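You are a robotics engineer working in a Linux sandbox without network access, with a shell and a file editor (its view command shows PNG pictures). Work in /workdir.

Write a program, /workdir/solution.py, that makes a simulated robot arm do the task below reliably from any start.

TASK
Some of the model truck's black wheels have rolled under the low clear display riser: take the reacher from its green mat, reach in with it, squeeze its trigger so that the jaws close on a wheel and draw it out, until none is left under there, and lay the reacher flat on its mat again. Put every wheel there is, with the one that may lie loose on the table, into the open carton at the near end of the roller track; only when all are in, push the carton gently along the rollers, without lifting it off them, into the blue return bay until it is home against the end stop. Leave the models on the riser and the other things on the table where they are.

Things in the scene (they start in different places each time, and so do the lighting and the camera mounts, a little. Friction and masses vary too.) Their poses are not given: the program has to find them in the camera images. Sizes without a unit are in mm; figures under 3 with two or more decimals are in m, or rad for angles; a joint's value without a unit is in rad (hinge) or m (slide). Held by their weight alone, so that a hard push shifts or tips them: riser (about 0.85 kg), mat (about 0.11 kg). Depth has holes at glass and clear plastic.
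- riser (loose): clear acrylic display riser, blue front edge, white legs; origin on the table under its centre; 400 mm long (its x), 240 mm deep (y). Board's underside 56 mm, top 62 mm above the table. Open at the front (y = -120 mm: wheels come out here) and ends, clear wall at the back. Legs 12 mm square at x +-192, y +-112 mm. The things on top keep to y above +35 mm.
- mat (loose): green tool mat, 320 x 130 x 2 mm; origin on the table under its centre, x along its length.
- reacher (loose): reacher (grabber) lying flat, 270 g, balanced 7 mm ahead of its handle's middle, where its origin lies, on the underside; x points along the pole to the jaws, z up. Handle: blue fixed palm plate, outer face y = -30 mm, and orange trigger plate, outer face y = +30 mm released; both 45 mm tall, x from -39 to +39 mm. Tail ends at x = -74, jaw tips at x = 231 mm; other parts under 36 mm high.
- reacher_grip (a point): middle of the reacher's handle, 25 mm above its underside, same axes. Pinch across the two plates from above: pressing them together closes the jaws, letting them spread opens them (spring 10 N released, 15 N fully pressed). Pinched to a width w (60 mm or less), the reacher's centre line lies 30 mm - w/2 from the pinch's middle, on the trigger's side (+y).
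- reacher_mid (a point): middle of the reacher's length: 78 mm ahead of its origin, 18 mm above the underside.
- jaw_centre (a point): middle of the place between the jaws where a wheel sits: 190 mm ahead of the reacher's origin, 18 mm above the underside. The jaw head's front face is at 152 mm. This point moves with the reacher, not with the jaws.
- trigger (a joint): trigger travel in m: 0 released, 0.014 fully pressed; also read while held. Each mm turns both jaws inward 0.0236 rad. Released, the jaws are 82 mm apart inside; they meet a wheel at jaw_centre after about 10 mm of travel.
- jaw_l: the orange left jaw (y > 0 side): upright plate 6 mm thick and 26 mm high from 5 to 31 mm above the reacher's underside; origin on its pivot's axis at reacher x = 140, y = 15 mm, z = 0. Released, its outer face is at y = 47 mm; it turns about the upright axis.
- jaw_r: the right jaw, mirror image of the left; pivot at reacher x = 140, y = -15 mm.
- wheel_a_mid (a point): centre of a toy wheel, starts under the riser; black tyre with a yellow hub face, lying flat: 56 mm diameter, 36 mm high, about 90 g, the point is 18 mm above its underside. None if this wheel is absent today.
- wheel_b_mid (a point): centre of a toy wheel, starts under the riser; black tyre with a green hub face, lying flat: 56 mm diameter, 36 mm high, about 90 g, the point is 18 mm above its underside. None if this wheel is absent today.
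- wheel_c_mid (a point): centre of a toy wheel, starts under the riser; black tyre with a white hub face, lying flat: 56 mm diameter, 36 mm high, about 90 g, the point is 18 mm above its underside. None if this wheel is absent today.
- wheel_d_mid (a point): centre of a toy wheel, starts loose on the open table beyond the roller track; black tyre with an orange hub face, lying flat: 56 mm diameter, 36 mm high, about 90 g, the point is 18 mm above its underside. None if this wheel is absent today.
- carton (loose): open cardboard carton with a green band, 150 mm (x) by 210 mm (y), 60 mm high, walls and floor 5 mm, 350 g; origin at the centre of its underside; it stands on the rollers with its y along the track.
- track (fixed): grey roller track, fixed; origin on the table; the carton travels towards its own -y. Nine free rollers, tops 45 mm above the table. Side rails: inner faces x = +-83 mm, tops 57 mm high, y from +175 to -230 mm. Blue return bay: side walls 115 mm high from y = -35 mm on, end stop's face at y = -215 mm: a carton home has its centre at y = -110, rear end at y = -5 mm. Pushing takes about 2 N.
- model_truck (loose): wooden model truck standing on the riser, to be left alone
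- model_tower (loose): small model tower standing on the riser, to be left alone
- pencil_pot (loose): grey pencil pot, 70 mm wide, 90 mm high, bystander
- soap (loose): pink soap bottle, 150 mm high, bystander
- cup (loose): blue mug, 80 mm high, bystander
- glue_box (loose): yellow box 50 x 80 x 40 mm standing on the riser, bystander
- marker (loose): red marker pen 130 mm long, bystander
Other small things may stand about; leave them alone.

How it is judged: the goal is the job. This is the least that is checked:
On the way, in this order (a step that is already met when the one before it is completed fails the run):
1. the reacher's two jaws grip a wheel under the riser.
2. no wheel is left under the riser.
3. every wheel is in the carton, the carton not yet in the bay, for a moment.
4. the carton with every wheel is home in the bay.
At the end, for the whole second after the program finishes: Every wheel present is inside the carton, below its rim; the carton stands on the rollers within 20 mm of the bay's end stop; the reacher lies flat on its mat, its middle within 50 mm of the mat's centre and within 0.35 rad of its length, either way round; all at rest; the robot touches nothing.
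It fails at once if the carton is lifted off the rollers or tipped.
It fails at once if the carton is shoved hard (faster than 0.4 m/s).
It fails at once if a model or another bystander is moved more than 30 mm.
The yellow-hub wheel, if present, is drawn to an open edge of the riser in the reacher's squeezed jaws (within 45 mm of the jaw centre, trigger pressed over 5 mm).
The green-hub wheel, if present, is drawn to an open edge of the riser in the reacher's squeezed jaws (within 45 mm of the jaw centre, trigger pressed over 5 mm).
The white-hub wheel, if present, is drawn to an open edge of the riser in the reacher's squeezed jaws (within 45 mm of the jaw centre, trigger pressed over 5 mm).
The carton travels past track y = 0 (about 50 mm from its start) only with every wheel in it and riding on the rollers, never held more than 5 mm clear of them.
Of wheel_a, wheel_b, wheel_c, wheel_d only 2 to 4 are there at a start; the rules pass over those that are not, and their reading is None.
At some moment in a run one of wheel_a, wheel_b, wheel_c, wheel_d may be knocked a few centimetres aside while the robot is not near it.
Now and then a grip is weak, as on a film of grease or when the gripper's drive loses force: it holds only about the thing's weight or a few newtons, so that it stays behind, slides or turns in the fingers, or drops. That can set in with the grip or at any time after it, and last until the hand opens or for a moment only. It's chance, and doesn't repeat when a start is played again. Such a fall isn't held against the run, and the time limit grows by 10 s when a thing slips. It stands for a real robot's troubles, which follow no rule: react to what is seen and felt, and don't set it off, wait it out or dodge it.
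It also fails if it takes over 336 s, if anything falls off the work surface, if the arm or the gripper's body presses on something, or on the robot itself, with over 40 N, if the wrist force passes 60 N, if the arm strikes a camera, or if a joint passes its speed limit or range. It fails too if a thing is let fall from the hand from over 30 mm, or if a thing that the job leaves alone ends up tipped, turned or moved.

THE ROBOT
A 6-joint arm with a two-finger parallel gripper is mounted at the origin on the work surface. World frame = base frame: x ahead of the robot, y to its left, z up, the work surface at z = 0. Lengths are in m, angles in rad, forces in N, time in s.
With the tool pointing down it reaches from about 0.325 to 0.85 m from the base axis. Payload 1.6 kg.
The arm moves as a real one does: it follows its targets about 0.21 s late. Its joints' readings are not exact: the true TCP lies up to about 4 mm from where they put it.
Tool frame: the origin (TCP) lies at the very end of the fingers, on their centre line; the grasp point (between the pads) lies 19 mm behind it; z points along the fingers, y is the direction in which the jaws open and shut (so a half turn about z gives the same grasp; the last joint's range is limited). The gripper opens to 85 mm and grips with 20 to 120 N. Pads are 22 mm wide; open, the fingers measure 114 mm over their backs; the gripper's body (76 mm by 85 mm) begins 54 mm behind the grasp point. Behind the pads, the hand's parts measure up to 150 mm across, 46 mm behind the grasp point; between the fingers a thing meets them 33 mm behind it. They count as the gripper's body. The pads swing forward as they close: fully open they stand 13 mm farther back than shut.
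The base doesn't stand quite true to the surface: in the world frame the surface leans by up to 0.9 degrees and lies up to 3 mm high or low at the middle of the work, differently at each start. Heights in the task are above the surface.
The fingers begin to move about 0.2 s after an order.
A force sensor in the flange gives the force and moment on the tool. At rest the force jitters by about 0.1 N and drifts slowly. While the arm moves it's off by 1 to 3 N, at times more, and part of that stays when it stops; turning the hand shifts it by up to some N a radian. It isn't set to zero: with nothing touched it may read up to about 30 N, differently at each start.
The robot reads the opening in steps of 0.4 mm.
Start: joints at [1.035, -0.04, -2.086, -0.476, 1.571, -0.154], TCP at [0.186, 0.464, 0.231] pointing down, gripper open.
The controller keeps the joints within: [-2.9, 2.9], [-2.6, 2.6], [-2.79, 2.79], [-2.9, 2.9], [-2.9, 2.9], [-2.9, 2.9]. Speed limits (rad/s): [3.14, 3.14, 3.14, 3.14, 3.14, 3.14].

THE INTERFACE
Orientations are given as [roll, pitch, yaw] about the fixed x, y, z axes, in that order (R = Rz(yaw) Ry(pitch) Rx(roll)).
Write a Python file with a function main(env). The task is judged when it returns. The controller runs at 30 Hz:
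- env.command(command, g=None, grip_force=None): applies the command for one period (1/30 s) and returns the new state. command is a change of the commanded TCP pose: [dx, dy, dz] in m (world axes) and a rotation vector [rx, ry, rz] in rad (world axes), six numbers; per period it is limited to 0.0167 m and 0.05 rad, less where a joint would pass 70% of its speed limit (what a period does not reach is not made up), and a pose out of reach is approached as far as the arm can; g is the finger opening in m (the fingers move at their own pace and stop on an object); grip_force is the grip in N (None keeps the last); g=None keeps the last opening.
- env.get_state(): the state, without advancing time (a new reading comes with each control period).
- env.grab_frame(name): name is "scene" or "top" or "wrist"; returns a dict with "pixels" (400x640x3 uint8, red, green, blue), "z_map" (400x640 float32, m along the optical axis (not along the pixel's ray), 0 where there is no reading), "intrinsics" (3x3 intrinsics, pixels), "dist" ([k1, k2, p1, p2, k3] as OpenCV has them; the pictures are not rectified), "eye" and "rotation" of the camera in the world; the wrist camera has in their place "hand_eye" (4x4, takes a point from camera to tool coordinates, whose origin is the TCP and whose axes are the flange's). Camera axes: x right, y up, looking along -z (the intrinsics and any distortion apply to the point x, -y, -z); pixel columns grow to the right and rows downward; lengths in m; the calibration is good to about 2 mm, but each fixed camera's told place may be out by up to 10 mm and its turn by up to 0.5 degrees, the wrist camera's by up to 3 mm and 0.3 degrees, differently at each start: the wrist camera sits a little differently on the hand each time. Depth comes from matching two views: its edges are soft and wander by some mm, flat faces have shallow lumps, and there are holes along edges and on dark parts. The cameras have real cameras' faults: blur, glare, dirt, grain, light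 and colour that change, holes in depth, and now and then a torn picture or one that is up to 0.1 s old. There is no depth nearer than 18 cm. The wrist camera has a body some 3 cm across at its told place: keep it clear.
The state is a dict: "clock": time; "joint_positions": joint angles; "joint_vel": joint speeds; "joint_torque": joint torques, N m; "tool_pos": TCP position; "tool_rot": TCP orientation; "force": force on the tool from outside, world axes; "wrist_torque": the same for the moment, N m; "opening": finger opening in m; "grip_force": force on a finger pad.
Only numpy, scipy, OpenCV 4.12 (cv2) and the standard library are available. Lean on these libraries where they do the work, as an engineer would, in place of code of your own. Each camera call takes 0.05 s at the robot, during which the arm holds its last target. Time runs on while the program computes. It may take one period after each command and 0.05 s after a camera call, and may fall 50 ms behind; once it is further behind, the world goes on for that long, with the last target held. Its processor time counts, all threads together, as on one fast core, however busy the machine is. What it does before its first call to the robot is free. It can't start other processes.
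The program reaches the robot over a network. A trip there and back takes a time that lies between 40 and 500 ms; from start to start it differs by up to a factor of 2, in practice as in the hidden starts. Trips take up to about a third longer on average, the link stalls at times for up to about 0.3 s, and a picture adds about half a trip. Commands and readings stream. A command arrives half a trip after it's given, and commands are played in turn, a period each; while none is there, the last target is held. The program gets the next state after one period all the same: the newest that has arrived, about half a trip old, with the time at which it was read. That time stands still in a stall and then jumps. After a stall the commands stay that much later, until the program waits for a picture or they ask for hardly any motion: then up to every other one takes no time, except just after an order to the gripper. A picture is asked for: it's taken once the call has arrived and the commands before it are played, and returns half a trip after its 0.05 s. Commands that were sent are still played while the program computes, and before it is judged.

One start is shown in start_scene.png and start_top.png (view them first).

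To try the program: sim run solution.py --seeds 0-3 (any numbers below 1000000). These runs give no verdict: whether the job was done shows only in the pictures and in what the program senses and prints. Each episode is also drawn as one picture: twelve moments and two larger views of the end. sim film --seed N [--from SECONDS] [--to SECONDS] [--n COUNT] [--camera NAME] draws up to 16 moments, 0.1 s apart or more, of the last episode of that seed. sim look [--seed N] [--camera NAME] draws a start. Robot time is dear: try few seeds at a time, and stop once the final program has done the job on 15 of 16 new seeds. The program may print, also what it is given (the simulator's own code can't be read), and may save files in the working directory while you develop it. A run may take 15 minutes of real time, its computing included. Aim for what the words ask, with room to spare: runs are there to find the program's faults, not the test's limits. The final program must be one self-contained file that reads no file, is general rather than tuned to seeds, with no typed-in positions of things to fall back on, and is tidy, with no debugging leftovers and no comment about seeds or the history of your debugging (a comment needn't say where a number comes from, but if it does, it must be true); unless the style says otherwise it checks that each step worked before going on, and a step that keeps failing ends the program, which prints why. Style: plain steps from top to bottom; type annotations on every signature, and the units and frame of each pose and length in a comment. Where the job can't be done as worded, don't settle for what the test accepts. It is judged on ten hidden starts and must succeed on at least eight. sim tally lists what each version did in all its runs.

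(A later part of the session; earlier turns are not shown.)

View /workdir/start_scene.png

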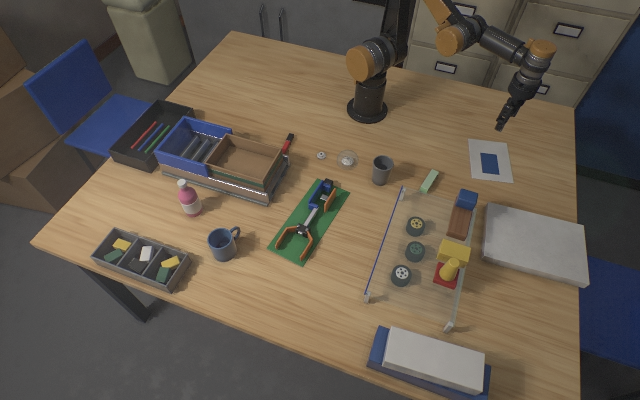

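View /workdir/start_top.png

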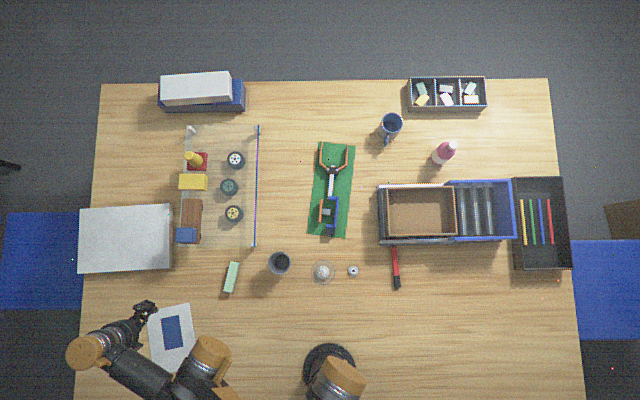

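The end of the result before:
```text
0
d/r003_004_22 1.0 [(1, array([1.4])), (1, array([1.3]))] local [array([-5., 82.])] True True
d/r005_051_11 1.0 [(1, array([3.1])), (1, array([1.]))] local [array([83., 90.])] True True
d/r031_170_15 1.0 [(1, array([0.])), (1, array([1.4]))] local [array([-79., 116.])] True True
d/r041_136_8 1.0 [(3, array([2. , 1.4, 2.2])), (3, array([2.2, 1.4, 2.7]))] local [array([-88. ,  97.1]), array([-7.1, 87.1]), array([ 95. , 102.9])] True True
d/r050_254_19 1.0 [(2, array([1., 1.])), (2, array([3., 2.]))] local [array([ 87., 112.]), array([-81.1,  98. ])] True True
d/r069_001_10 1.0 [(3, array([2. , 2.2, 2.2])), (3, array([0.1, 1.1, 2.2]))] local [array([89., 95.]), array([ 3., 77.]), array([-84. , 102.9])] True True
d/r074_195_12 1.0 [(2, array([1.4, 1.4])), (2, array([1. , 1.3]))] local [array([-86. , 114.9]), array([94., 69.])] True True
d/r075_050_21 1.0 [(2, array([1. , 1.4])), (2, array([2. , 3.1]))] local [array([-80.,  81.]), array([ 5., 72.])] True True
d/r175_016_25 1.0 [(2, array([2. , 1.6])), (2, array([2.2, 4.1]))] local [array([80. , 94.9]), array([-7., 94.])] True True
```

```bash
cd /workdir; time sim run solution.py --seeds 100-107 > f1.txt 2>&1; grep -v "wheels in the carton\|set down" f1.txt
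```

```text
seed 100: ran (124.11 s, 11.28 s of it while the program computed)
  peaks (forces smoothed over 0.04 s; joint_speed as a share of its limit): {'wrist_N': 8.67, 'joint_speed': 0.49}
  printed:
    [  3.1 s] wheels under the riser: 2, before it: 0
    [ 26.8 s] wheel drawn out, handle at 47.3 mm
    [ 40.9 s] wheel drawn out, handle at 50.4 mm
    [ 50.9 s] wheels under the riser: 0, before it: 2
    [ 53.7 s] the reacher lies on its mat
    [ 94.3 s] wheels under the riser: 0, before it: 0
    [ 99.7 s] the reacher lies on its mat
    [122.3 s] the carton is 1 mm from the end stop
    [122.3 s] done
seed 101: ran (107.64 s, 8.79 s of it while the program computed)
  peaks (forces smoothed over 0.04 s; joint_speed as a share of its limit): {'wrist_N': 10.61, 'joint_speed': 0.49}
  printed:
    [  3.2 s] wheels under the riser: 1, before it: 0
    [ 27.5 s] wheel drawn out, handle at 47.3 mm
    [ 38.6 s] wheels under the riser: 0, before it: 1
    [ 41.2 s] the reacher lies on its mat
    [ 78.8 s] wheels under the riser: 0, before it: 0
    [ 83.3 s] the reacher lies on its mat
    [105.9 s] the carton is 1 mm from the end stop
    [105.9 s] done
seed 102: ran (167.05 s, 14.27 s of it while the program computed)
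  peaks (forces smoothed over 0.04 s; joint_speed as a share of its limit): {'wrist_N': 9.75, 'joint_speed': 0.49}
  printed:
    [  3.3 s] wheels under the riser: 3, before it: 0
    [ 28.8 s] wheel drawn out, handle at 47.3 mm
    [ 42.3 s] wheel drawn out, handle at 47.3 mm
    [ 56.0 s] wheel drawn out, handle at 50.0 mm
    [ 66.1 s] wheels under the riser: 0, before it: 3
    [ 68.7 s] the reacher lies on its mat
    [115.1 s] the wheel slipped from the fingers
    [140.3 s] wheels under the riser: 0, before it: 0
    [145.0 s] the reacher lies on its mat
    [165.3 s] the carton is 3 mm from the end stop
    [165.3 s] done
seed 103: ran (116.6 s, 9.3 s of it while the program computed)
  peaks (forces smoothed over 0.04 s; joint_speed as a share of its limit): {'wrist_N': 6.94, 'joint_speed': 0.49}
  printed:
    [  3.1 s] wheels under the riser: 1, before it: 0
    [ 26.9 s] wheel drawn out, handle at 47.3 mm
    [ 37.6 s] wheels under the riser: 0, before it: 1
    [ 40.1 s] the reacher lies on its mat
    [ 51.9 s] the wheel slipped from the fingers
    [ 90.2 s] wheels under the riser: 0, before it: 0
    [ 94.6 s] the reacher lies on its mat
    [114.8 s] the carton is 2 mm from the end stop
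    [114.8 s] done
seed 104: ran (179.64 s, 15.35 s of it while the program computed)
  peaks (forces smoothed over 0.04 s; joint_speed as a share of its limit): {'wrist_N': 10.17, 'joint_speed': 0.49}
  printed:
    [  3.4 s] wheels under the riser: 3, before it: 0
    [ 29.5 s] wheel drawn out, handle at 47.3 mm
    [ 45.3 s] wheel drawn out, handle at 47.3 mm
    [ 59.9 s] wheel drawn out, handle at 47.3 mm
    [ 71.5 s] wheels under the riser: 0, before it: 3
    [ 74.3 s] the reacher lies on its mat
    [150.2 s] wheels under the riser: 0, before it: 0
    [155.0 s] the reacher lies on its mat
    [177.8 s] the carton is 1 mm from the end stop
    [177.8 s] done
seed 105: ran (146.02 s, 12.97 s of it while the program computed)
  peaks (forces smoothed over 0.04 s; joint_speed as a share of its limit): {'wrist_N': 10.86, 'joint_speed': 0.49}
  printed:
    [  3.3 s] wheels under the riser: 2, before it: 0
    [ 29.0 s] wheel drawn out, handle at 47.3 mm
    [ 48.5 s] wheel drawn out, handle at 47.3 mm
    [ 59.9 s] wheels under the riser: 0, before it: 2
    [ 62.3 s] the reacher lies on its mat
    [118.7 s] wheels under the riser: 0, before it: 0
    [123.7 s] the reacher lies on its mat
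    [144.2 s] the carton is 2 mm from the end stop
    [144.2 s] done
seed 106: ran (142.4 s, 13.03 s of it while the program computed)
  peaks (forces smoothed over 0.04 s; joint_speed as a share of its limit): {'wrist_N': 8.46, 'joint_speed': 0.51}
  printed:
    [  3.4 s] wheels under the riser: 2, before it: 0
    [ 27.6 s] wheel drawn out, handle at 47.3 mm
    [ 41.6 s] wheel drawn out, handle at 47.3 mm
    [ 53.0 s] wheels under the riser: 0, before it: 2
    [ 55.5 s] the reacher lies on its mat
    [113.9 s] wheels under the riser: 0, before it: 0
    [118.8 s] the reacher lies on its mat
    [140.5 s] the carton is 1 mm from the end stop
    [140.5 s] done
seed 107: ran (123.97 s, 10.23 s of it while the program computed)
  peaks (forces smoothed over 0.04 s; joint_speed as a share of its limit): {'wrist_N': 8.78, 'joint_speed': 0.49}
  printed:
    [  3.3 s] wheels under the riser: 2, before it: 0
    [ 27.1 s] wheel drawn out, handle at 47.3 mm
    [ 40.3 s] wheel drawn out, handle at 47.3 mm
    [ 51.0 s] wheels under the riser: 0, before it: 2
    [ 53.5 s] the reacher lies on its mat
    [ 95.1 s] wheels under the riser: 0, before it: 0
    [100.1 s] the reacher lies on its mat
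    [122.3 s] the carton is 2 mm from the end stop
    [122.3 s] done
seed 100 drawn, picture: /workdir/pics/film_37_100.png
seed 101 drawn, picture: /workdir/pics/film_37_101.png
seed 102 drawn, picture: /workdir/pics/film_37_102.png
seed 103 drawn, picture: /workdir/pics/film_37_103.png
seed 104 drawn, picture: /workdir/pics/film_37_104.png
seed 105 drawn, picture: /workdir/pics/film_37_105.png
seed 106 drawn, picture: /workdir/pics/film_37_106.png
seed 107 drawn, picture: /workdir/pics/film_37_107.png
8 run

real	19m17.625s
user	0m0.067s
sys	0m0.020s
```

```bash
cd /workdir; cat > chk.py <<'E'
import sys,re,subprocess,cv2,numpy as np
t=open(sys.argv[1]).read(); rows=[]
for seed,T in re.findall(r'seed (\d+): \w+ \(([\d.]+) s',t):
    p=subprocess.run(f'sim film --seed {seed} --from 0 --to {float(T)-.1} --n 2 --camera top',shell=True,capture_output=True,text=True).stdout.split()[-1]
    im=cv2.imread(p); w=im.shape[1]//2; a,b=im[:450,:w],im[:450,w:]
    d=cv2.absdiff(a,b).astype(int)*3
    end=cv2.imread(re.search(rf'seed {seed} drawn, picture: (\S+)',t)[1])[675:,:600]
    r=np.hstack([cv2.resize(end[:330],(480,264)),b[80:344,90:550],d.clip(0,255).astype('uint8')[80:344,90:550]]); cv2.putText(r,seed,(5,250),0,.8,(0,0,255),2); rows.append(r)
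cv2.imwrite('m.png',np.vstack(rows[:4])); cv2.imwrite('m2.png',np.vstack(rows[4:]))
E
python3 chk.py f1.txt
```

View /workdir/m.png

View /workdir/m2.png

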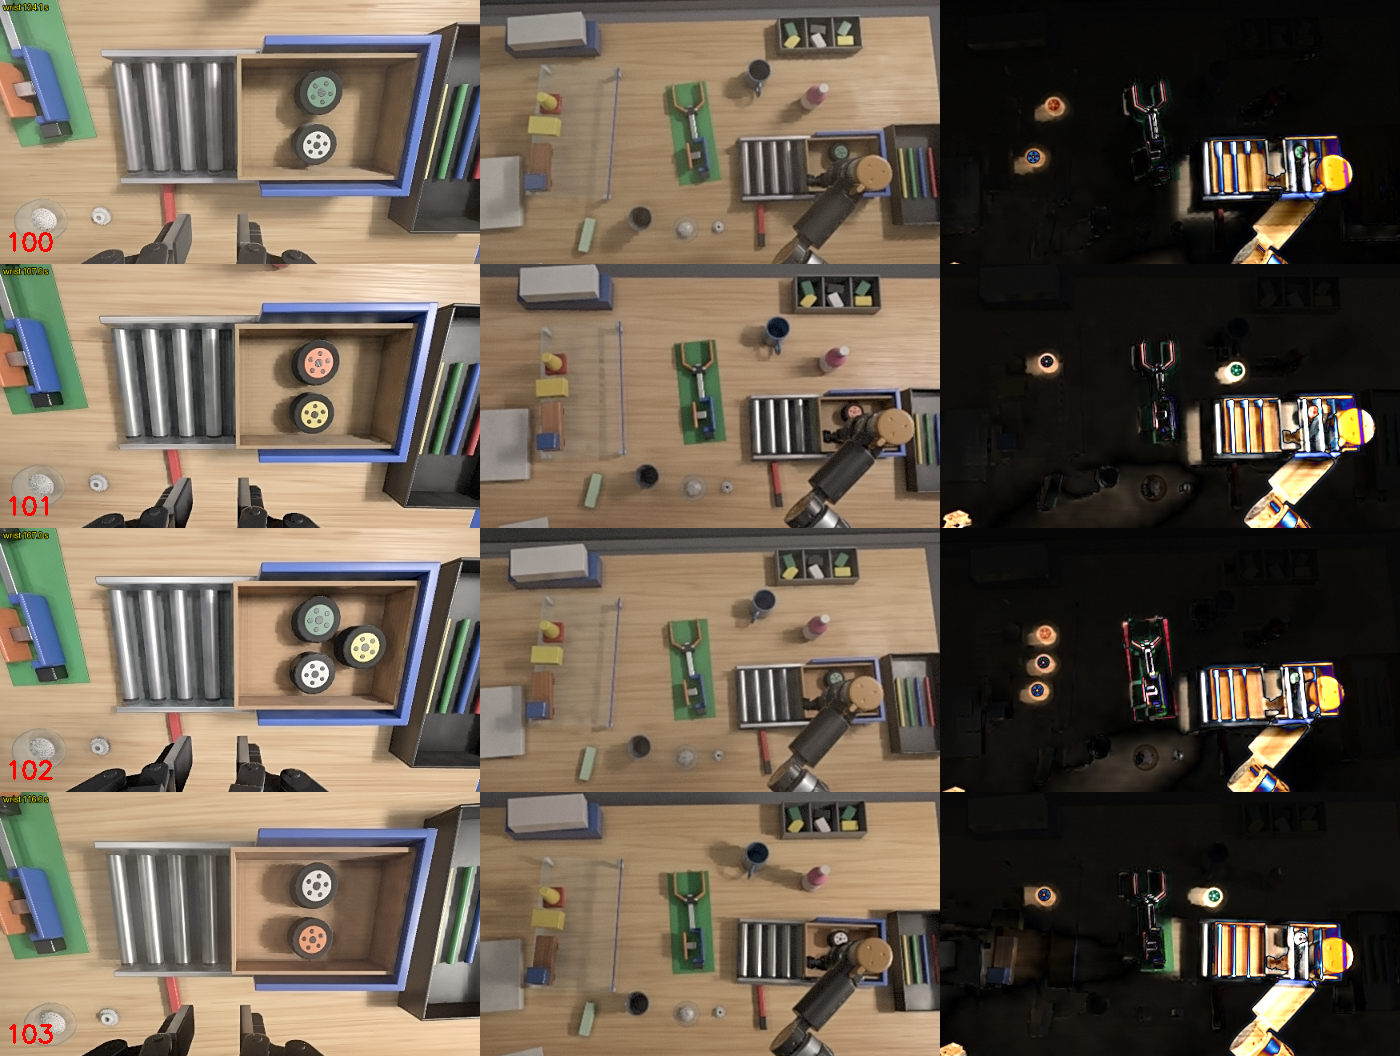

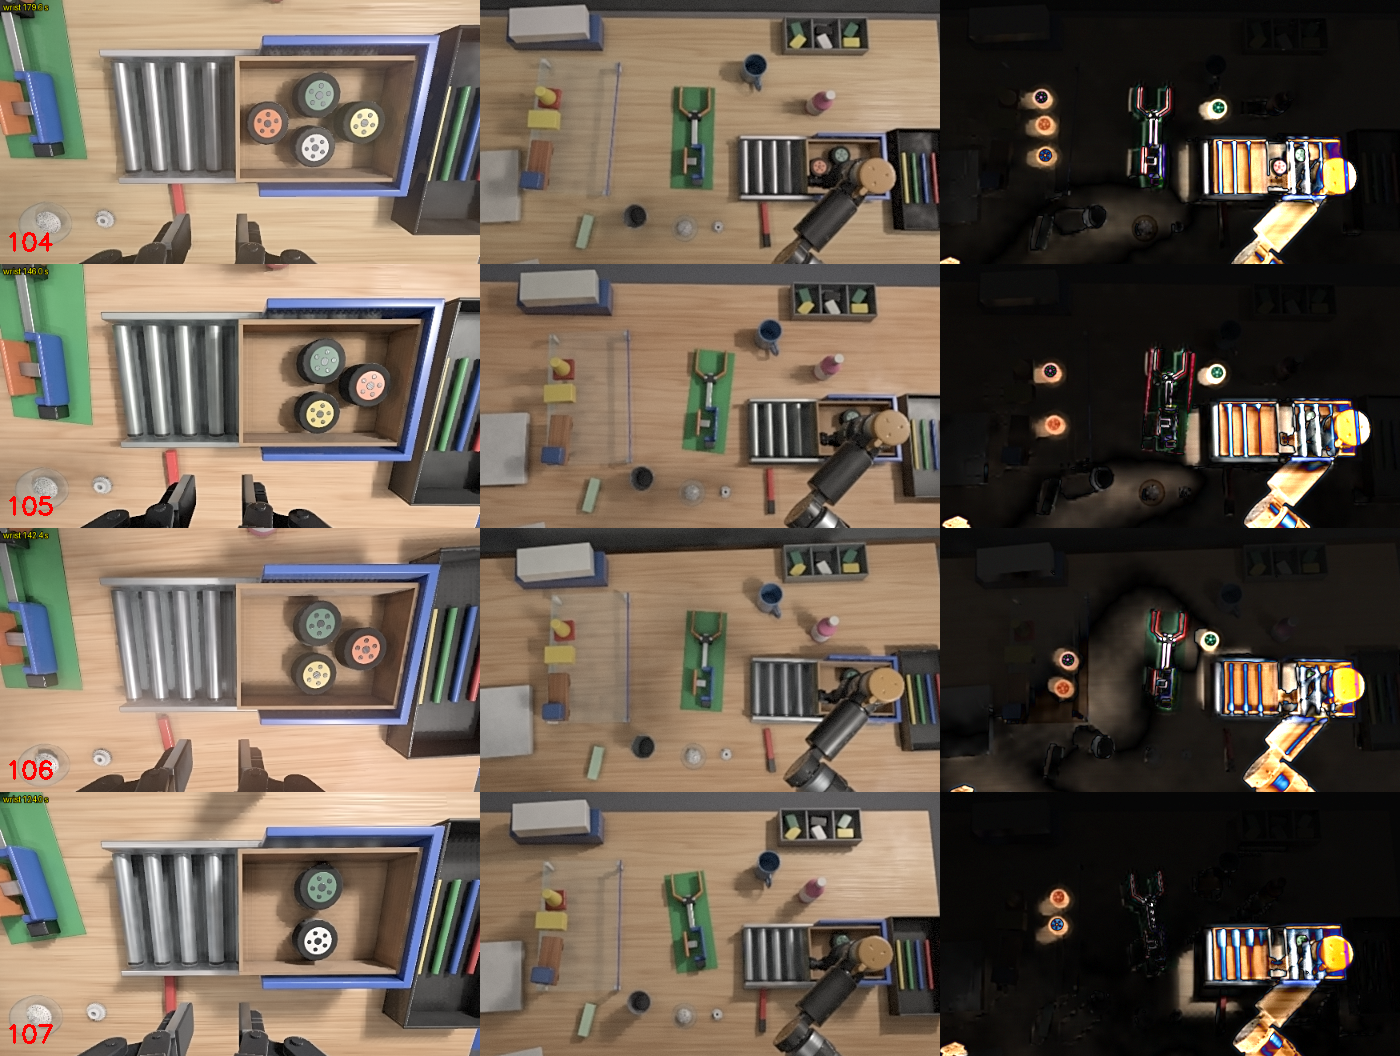

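```bash
cd /workdir; cat > matchk.py <<'E'
import sys,subprocess,cv2,numpy as np
for seed,t0,t1 in eval(sys.argv[1]):
  T=[];ims=[]
  for a in np.linspace(t0,t1,5)[:-1]:
    b=a+(t1-t0)/4*.75
    p=subprocess.run(f'sim film --seed {seed} --from {a} --to {b} --n 4 --camera top',shell=True,capture_output=True,text=True).stdout.split()[-1]
    im=cv2.imread(p); ims+=[im[y:y+450,x:x+600] for y in (0,450) for x in (0,600)]; T+=list(np.linspace(a,b,4))
  R=[]
  for t,im in zip(T,ims):
    c=im[140:300,190:360].copy(); d=(cv2.absdiff(im,ims[0])[140:300,190:360].astype(int)*3).clip(0,255).astype('uint8'); cv2.putText(c,'%.0f'%t,(2,15),0,.5,(0,0,255)); R.append(np.vstack([c,d]))
  cv2.imwrite(f'mat{seed}.png',np.vstack([np.hstack(R[:8]),np.hstack(R[8:])]))
E
python3 matchk.py "[(102,9,69),(105,9,63)]"; python3 -c "
import cv2,numpy as np
cv2.imwrite('m.png',np.vstack([cv2.imread('mat102.png'),cv2.imread('mat105.png')]))"
```

View /workdir/m.png

View /workdir/pics/film_37_105.png

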